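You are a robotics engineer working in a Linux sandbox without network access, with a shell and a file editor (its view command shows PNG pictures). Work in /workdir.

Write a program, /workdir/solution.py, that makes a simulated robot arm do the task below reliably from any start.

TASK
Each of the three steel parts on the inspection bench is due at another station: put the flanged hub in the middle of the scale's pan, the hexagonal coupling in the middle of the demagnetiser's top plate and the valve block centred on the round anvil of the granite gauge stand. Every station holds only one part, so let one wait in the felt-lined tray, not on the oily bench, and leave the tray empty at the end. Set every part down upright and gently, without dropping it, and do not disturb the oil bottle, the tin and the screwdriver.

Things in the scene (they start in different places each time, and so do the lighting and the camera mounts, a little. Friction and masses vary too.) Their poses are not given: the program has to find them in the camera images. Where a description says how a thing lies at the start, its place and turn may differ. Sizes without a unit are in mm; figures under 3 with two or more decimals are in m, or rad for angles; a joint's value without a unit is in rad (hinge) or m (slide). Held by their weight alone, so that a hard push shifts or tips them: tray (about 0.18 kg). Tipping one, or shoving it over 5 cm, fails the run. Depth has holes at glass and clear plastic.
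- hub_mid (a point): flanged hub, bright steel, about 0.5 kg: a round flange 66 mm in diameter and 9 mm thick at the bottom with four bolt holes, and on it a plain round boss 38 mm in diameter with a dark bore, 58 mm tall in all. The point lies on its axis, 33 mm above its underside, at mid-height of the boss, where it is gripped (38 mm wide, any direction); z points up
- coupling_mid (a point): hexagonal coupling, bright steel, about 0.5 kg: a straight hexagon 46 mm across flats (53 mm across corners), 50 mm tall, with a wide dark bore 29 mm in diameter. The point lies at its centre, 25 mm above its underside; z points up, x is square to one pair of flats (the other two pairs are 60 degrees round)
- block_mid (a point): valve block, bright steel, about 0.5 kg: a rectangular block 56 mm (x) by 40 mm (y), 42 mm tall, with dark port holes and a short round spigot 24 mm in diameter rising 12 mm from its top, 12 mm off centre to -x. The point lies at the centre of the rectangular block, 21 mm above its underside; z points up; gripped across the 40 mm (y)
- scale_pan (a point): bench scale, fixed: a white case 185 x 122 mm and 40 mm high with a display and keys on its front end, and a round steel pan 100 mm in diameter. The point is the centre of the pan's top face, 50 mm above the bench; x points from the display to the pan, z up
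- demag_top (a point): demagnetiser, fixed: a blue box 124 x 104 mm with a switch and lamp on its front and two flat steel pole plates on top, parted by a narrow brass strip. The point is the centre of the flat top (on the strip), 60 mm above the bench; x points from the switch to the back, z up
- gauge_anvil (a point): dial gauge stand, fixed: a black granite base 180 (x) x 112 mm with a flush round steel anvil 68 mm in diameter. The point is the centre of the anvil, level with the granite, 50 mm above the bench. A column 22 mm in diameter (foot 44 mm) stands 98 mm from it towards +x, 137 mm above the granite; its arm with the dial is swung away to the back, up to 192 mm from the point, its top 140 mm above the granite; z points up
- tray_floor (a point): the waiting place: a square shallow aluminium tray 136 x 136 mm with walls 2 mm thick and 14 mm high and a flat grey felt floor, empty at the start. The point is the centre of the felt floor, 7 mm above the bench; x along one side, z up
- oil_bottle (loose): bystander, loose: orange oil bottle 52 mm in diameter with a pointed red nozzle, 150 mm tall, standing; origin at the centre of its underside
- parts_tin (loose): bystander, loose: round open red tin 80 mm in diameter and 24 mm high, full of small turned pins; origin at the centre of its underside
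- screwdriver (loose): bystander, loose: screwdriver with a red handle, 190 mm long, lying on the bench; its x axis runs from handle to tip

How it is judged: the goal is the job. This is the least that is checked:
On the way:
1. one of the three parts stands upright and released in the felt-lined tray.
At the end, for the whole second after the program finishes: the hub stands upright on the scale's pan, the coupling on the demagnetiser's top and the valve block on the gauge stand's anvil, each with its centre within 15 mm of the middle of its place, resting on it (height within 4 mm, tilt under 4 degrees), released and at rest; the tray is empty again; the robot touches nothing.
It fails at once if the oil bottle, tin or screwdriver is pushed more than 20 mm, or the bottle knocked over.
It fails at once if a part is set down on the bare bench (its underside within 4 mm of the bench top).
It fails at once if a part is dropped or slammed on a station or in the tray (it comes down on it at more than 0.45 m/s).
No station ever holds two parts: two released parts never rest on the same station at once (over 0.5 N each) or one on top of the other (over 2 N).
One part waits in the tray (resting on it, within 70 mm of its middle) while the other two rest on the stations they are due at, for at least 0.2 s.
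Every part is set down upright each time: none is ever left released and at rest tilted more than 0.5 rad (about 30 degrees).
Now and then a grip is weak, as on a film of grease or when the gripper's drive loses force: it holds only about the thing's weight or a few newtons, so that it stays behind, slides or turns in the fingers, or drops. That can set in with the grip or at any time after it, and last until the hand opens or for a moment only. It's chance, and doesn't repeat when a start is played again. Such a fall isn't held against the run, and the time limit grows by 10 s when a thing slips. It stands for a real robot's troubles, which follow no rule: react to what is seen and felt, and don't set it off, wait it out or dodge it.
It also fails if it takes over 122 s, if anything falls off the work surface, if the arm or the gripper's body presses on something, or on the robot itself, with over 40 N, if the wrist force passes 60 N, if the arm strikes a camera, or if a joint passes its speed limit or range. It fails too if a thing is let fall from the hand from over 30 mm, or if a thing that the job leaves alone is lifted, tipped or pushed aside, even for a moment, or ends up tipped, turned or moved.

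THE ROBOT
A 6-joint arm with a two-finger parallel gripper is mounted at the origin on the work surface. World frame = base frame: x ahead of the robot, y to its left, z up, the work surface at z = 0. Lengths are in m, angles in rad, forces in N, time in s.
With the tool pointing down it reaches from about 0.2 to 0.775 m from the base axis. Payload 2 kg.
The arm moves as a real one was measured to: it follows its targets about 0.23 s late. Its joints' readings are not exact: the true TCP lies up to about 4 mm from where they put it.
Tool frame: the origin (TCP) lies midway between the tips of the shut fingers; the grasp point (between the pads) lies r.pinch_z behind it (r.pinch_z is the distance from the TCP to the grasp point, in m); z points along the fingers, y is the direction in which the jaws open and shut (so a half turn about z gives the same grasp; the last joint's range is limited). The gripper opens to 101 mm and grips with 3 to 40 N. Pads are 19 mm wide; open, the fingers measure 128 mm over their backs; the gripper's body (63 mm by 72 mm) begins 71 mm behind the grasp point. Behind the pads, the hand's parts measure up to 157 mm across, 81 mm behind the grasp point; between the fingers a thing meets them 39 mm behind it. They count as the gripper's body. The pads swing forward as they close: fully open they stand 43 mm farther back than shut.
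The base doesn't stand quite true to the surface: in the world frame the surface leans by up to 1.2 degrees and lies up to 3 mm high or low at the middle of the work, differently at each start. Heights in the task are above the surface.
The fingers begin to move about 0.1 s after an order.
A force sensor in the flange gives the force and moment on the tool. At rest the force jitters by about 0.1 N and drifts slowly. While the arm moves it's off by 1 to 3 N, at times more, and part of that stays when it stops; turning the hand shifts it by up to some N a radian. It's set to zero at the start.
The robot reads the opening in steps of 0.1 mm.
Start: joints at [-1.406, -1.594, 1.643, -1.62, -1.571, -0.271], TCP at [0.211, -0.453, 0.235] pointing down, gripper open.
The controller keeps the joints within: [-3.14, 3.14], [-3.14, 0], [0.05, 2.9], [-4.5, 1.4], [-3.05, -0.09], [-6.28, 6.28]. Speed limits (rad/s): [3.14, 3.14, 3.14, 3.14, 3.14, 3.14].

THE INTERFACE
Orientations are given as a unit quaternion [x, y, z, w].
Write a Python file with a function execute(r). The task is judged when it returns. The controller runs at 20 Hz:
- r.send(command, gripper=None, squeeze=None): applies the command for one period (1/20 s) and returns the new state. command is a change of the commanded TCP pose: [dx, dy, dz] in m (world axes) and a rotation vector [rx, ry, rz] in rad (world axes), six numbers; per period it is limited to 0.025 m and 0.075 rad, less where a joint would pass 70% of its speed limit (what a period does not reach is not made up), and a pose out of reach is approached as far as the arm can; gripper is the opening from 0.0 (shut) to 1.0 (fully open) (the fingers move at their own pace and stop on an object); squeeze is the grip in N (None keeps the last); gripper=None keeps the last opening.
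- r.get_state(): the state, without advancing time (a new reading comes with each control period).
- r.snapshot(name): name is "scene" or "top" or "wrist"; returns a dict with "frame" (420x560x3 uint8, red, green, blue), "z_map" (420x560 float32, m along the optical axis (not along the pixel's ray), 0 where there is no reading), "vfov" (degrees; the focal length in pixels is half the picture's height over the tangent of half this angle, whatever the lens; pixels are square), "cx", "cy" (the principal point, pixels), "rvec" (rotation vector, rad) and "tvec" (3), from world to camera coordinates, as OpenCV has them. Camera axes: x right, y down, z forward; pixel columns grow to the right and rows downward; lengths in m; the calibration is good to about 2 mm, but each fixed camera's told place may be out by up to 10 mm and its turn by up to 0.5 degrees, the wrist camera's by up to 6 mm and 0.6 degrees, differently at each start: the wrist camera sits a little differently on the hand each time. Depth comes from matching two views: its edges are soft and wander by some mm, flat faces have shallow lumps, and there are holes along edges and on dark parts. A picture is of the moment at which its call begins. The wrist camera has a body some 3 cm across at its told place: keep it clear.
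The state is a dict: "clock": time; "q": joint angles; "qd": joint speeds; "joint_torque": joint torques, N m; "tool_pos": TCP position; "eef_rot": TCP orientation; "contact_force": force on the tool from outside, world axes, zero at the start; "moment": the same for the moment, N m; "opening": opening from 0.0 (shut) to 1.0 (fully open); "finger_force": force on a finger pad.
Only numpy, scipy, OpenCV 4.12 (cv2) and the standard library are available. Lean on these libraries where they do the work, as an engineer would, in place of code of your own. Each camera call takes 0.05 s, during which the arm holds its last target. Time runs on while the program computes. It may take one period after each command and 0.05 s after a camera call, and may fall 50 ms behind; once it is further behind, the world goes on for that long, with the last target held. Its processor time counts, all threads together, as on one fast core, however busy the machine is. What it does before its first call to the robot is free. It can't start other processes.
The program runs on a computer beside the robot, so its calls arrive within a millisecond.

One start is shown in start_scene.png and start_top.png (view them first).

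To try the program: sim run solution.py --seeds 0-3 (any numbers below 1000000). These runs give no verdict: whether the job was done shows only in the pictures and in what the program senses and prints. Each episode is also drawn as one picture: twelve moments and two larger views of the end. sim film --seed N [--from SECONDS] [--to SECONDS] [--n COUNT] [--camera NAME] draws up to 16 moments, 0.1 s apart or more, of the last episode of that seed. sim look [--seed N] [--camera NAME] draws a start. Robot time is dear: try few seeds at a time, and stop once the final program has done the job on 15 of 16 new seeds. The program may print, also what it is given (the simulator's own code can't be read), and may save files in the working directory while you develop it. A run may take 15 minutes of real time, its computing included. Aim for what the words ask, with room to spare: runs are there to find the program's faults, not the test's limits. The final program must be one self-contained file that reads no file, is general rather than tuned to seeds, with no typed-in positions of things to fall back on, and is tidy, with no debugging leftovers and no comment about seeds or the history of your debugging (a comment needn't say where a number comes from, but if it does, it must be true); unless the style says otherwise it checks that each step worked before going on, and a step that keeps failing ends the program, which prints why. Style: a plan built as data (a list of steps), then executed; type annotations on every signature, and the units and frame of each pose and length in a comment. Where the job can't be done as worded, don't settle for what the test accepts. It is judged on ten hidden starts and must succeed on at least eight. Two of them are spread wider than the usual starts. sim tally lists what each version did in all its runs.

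View /workdir/start_scene.png

View /workdir/start_top.png

```bash
cd /workdir; ls -la; sim --help; sim run --help; sim look --help; sim film --help; python3 -V; nproc
```

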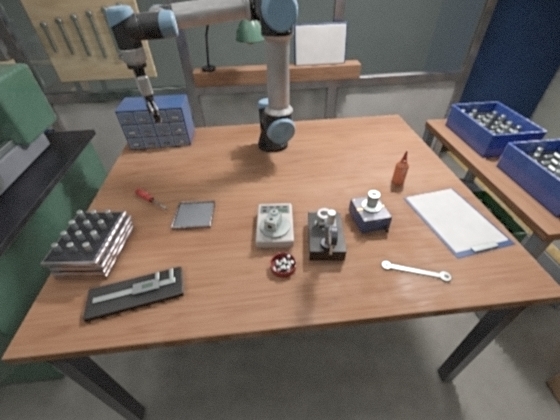

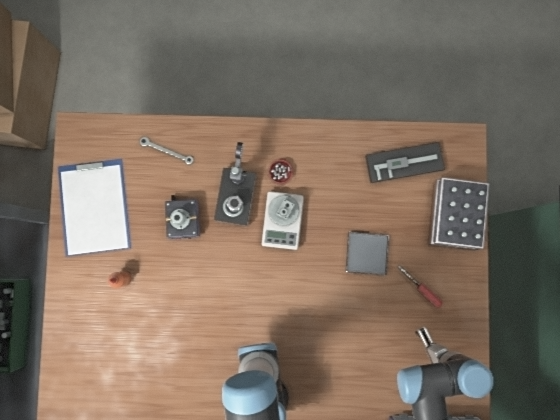

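```text
total 632
drwxr-xr-x  3 agent agent   4096 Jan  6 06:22 .
drwxr-xr-x 23 root  root    4096 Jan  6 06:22 ..
drwxr-xr-x  2 agent agent   4096 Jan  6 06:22 pics
-rw-r--r--  1 agent agent 337854 Jan  1  1970 start_scene.png
-rw-r--r--  1 agent agent 291885 Jan  1  1970 start_top.png
usage: sim [-h] {run,look,film,tally} ...

positional arguments:
  {run,look,film,tally}

options:
  -h, --help            show this help message and exit
usage: sim run [-h] [--seeds SEEDS] [--film] program

positional arguments:
  program

options:
  -h, --help     show this help message and exit
  --seeds SEEDS
  --film
usage: sim look [-h] [--seed SEED] [--camera CAMERA]

options:
  -h, --help       show this help message and exit
  --seed SEED
  --camera CAMERA
usage: sim film [-h] [--seed SEED] [--from START] [--to STOP] [--n N]
                [--camera CAMERA]

options:
  -h, --help       show this help message and exit
  --seed SEED
  --from START
  --to STOP
  --n N
  --camera CAMERA
Python 3.13.15
4
```

```bash
cd /workdir; for s in 0 1 2 3 4 5; do sim look --seed $s --camera top; done; sim look --seed 0 --camera wrist; ls pics; sim tally; python3 -c "import cv2,scipy,numpy;print(cv2.__version__,scipy.__version__,numpy.__version__)"; python3 -c "import matplotlib"
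```

```text
picture: /workdir/pics/look_1.png
picture: /workdir/pics/look_2.png
picture: /workdir/pics/look_3.png
picture: /workdir/pics/look_4.png
picture: /workdir/pics/look_5.png
picture: /workdir/pics/look_6.png
picture: /workdir/pics/look_7.png
look_1.png
look_2.png
look_3.png
look_4.png
look_5.png
look_6.png
look_7.png
no runs yet
4.12.0 1.16.1 2.3.5
Traceback (most recent call last):
  File "<string>", line 1, in <module>
    import matplotlib
ModuleNotFoundError: No module named 'matplotlib'
```

```bash
cd /workdir; python3 -c "
import cv2,numpy as np
I=[cv2.imread(f'pics/look_{i}.png') for i in range(1,8)]
print([i.shape for i in I])
cv2.imwrite('m.png',np.vstack([np.hstack(I[0:3]),np.hstack(I[3:6])]))"
```

View /workdir/m.png

View /workdir/pics/look_7.png

```text
[(420, 560, 3), (420, 560, 3), (420, 560, 3), (420, 560, 3), (420, 560, 3), (420, 560, 3), (420, 560, 3)]
```

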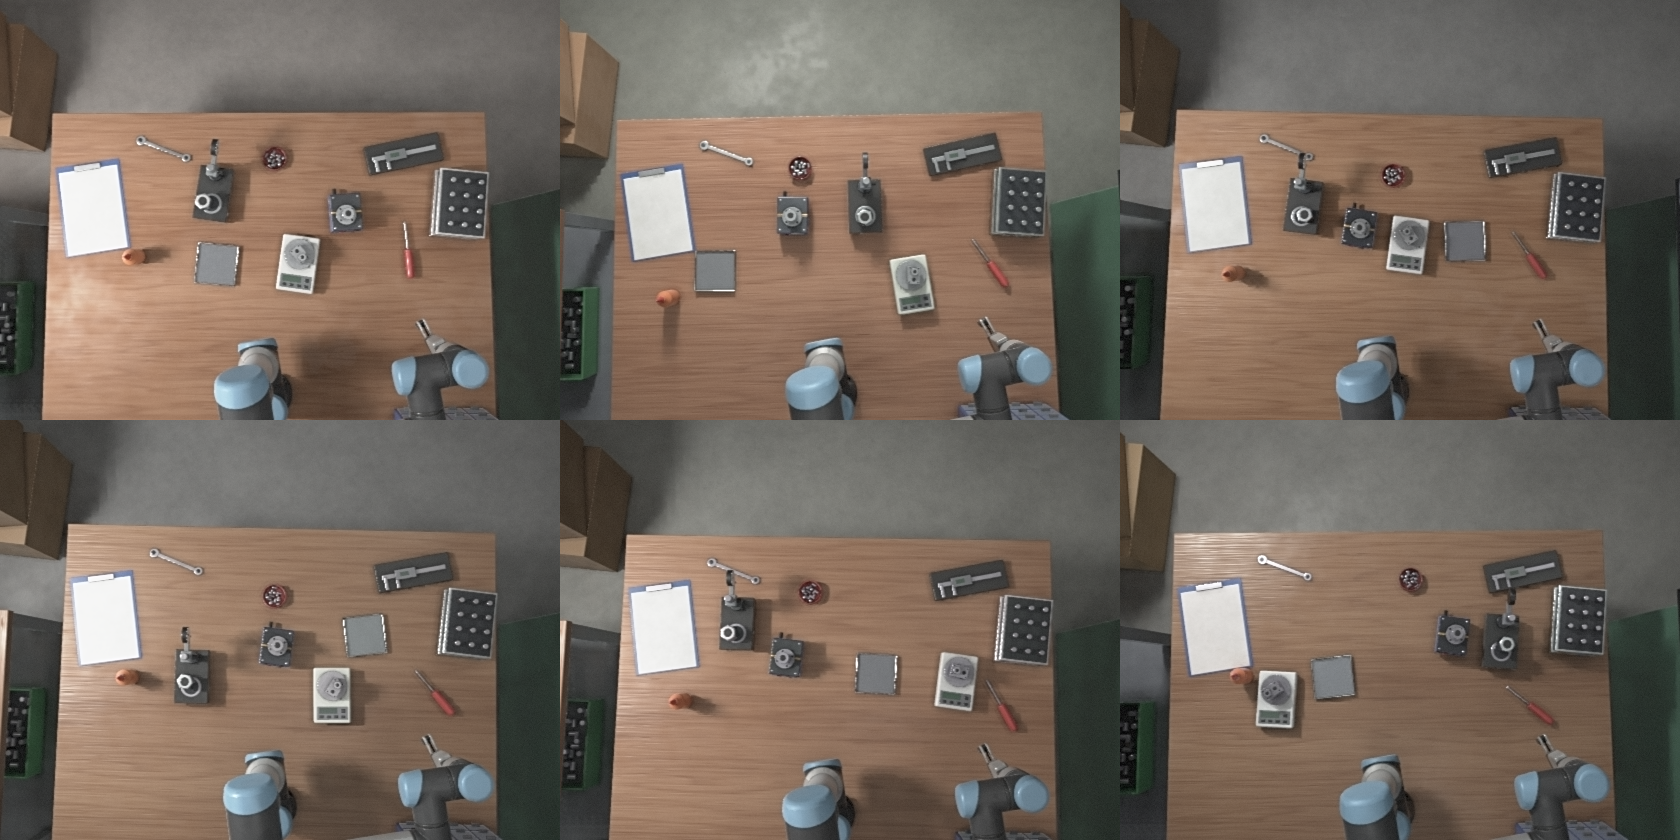

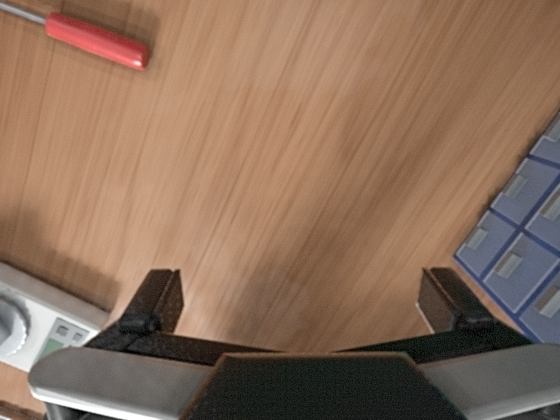

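```bash
cd /workdir; mkdir -p data; cat > probe0.py <<'E'
import pickle, os, time
import numpy as np
def execute(r):
    d={n:r.snapshot(n) for n in ("top","scene","wrist")}
    d['top2']=r.snapshot('top')
    d['state']=r.get_state(); d['pinch']=r.pinch_z
    print(d['state'], r.pinch_z, [a for a in dir(r) if not a.startswith('_')])
    for n in ("top","scene","wrist"): print(n,{k:v for k,v in d[n].items() if k not in('frame','z_map')})
    pickle.dump(d,open(f'/workdir/data/s_{time.time():.3f}_{os.getpid()}.pkl','wb'))
E
sim run probe0.py --seeds 0; ls data
```

```text
seed 0: ran (1.5 s)
  peaks (forces smoothed over 0.04 s; joint_speed as a share of its limit): {'wrist_N': 0.02, 'joint_speed': 0.0}
  printed:
    {'clock': 0.2, 'q': array([-1.406292, -1.5939  ,  1.6434  , -1.6203  , -1.5708  , -0.271296]), 'qd': array([-0.00100903,  0.00056852,  0.00080475, -0.00056103,  0.00143951,
           -0.00040965]), 'joint_torque': array([-2.46245349e-01, -2.07743978e+01, -2.25462661e+01, -2.39701018e+00,
           -1.51097555e-02,  5.73640652e-03]), 'tool_pos': array([ 0.21107503, -0.45325564,  0.23499387]), 'eef_rot': array([ 8.43248498e-01, -5.37523926e-01, -1.38621689e-07,  2.59364645e-06]), 'contact_force': array([-0.31211759, -0.09089469, -0.32269591]), 'moment': array([-0.00400638, -0.00107357,  0.00339334]), 'finger_force': 0.0, 'opening': 1.0003174603174603} 0.015 ['Unreachable', 'get_state', 'pinch_z', 'send', 'snapshot']
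    top {'vfov': 45.38892841859698, 'cx': 281.7583369435163, 'cy': 213.51383123049064, 'rvec': array([ 2.16440443, -2.18750329,  0.07570517]), 'tvec': array([-0.03562744,  0.60059153,  1.66859729])}
    scene {'vfov': 70.91043681564403, 'cx': 282.38083627584354, 'cy': 209.03072751798513, 'rvec': array([ 1.78535757,  1.66789363, -0.69738679]), 'tvec': array([-0.01802995, -0.33883344,  1.48597949])}
    wrist {'vfov': 61.38504470245553, 'cx': 279.13288714033064, 'cy': 208.38100322253092, 'rvec': array([-0.65055236,  2.93255364,  0.57334766]), 'tvec': array([0.00718447, 0.3877978 , 0.59854689])}
1 run
s_1799216611.098_1262.pkl
```

```bash
cd /workdir; cat > lib.py <<'E'
import pickle,cv2,numpy as np,glob
from scipy.spatial.transform import Rotation as Ro
def cloud(s):
    z=s['z_map'];h,w=z.shape;f=h/2/np.tan(np.radians(s['vfov'])/2)
    u,v=np.meshgrid(np.arange(w),np.arange(h))
    P=np.stack([(u-s['cx'])/f*z,(v-s['cy'])/f*z,z],-1)
    R=cv2.Rodrigues(np.array(s['rvec'],float))[0]
    W=(P-s['tvec'])@R
    W[z==0]=np.nan
    return W
def campose(s):
    R=cv2.Rodrigues(np.array(s['rvec'],float))[0]; return R.T,-R.T@s['tvec']
def col(z,lo,hi):
    c=cv2.applyColorMap(np.uint8(np.clip(np.nan_to_num((z-lo)/(hi-lo)),0,1)*255),cv2.COLORMAP_TURBO); c[np.isnan(z)]=0; return c
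E
python3 -c "
from lib import *
d=pickle.load(open(glob.glob('data/s_*')[0],'rb'))
for n in ('top','scene','wrist'): print(n,campose(d[n]))
st=d['state'];Rt=Ro.from_quat(st['eef_rot']).as_matrix();R,p=campose(d['wrist']);print(Rt.T@R,Rt.T@(p-st['tool_pos']))
rows=[]
for n in ('top','scene'):
  W=cloud(d[n]); sl=np.s_[110:320,110:450]
  a=d[n]['frame'][...,::-1][sl];b=col(W[...,2],-.02,.14)[sl]
  rows.append(cv2.resize(np.hstack([a,b]),None,fx=2.5,fy=2.5,interpolation=cv2.INTER_NEAREST))
cv2.imwrite('m.png',np.vstack(rows))
a=cloud(d['top'])[...,2];b=cloud(d['top2'])[...,2];print(np.nanstd((a-b)[280:320,150:350]),np.nanstd(a[280:320,150:350]),np.nanmean(a[280:320,150:350]))
"
```

View /workdir/m.png

```text
top (array([[-0.01019927, -0.9967793 ,  0.07954245],
       [-0.99989347,  0.01099703,  0.00959773],
       [-0.01044155, -0.07943608, -0.99678527]]), array([ 0.46556952, -0.05824311,  1.71056984]))
scene (array([[ 0.07614475,  0.68659979, -0.72303714],
       [ 0.99691345, -0.03851889,  0.06840958],
       [ 0.01911942, -0.72601448, -0.68741357]]), array([ 1.30843422, -0.09673242,  0.77582921]))
wrist (array([[-9.06161684e-01, -3.91650443e-01, -1.59627482e-01],
       [-4.22931280e-01,  8.39467471e-01,  3.41208877e-01],
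       [ 3.67470672e-04,  3.76701866e-01, -9.26334480e-01]]), array([ 0.25393601, -0.52673461,  0.40836782]))
[[ 8.77423234e-04 -9.26333345e-01 -3.76703814e-01]
 [ 9.99999549e-01  6.76063702e-04  6.66737313e-04]
 [-3.62945231e-04 -3.76704229e-01  9.26333521e-01]] [ 0.08470468 -0.00783596 -0.17337378]
0.006214118024991632 0.010038016187698312 0.005315810433492659
```

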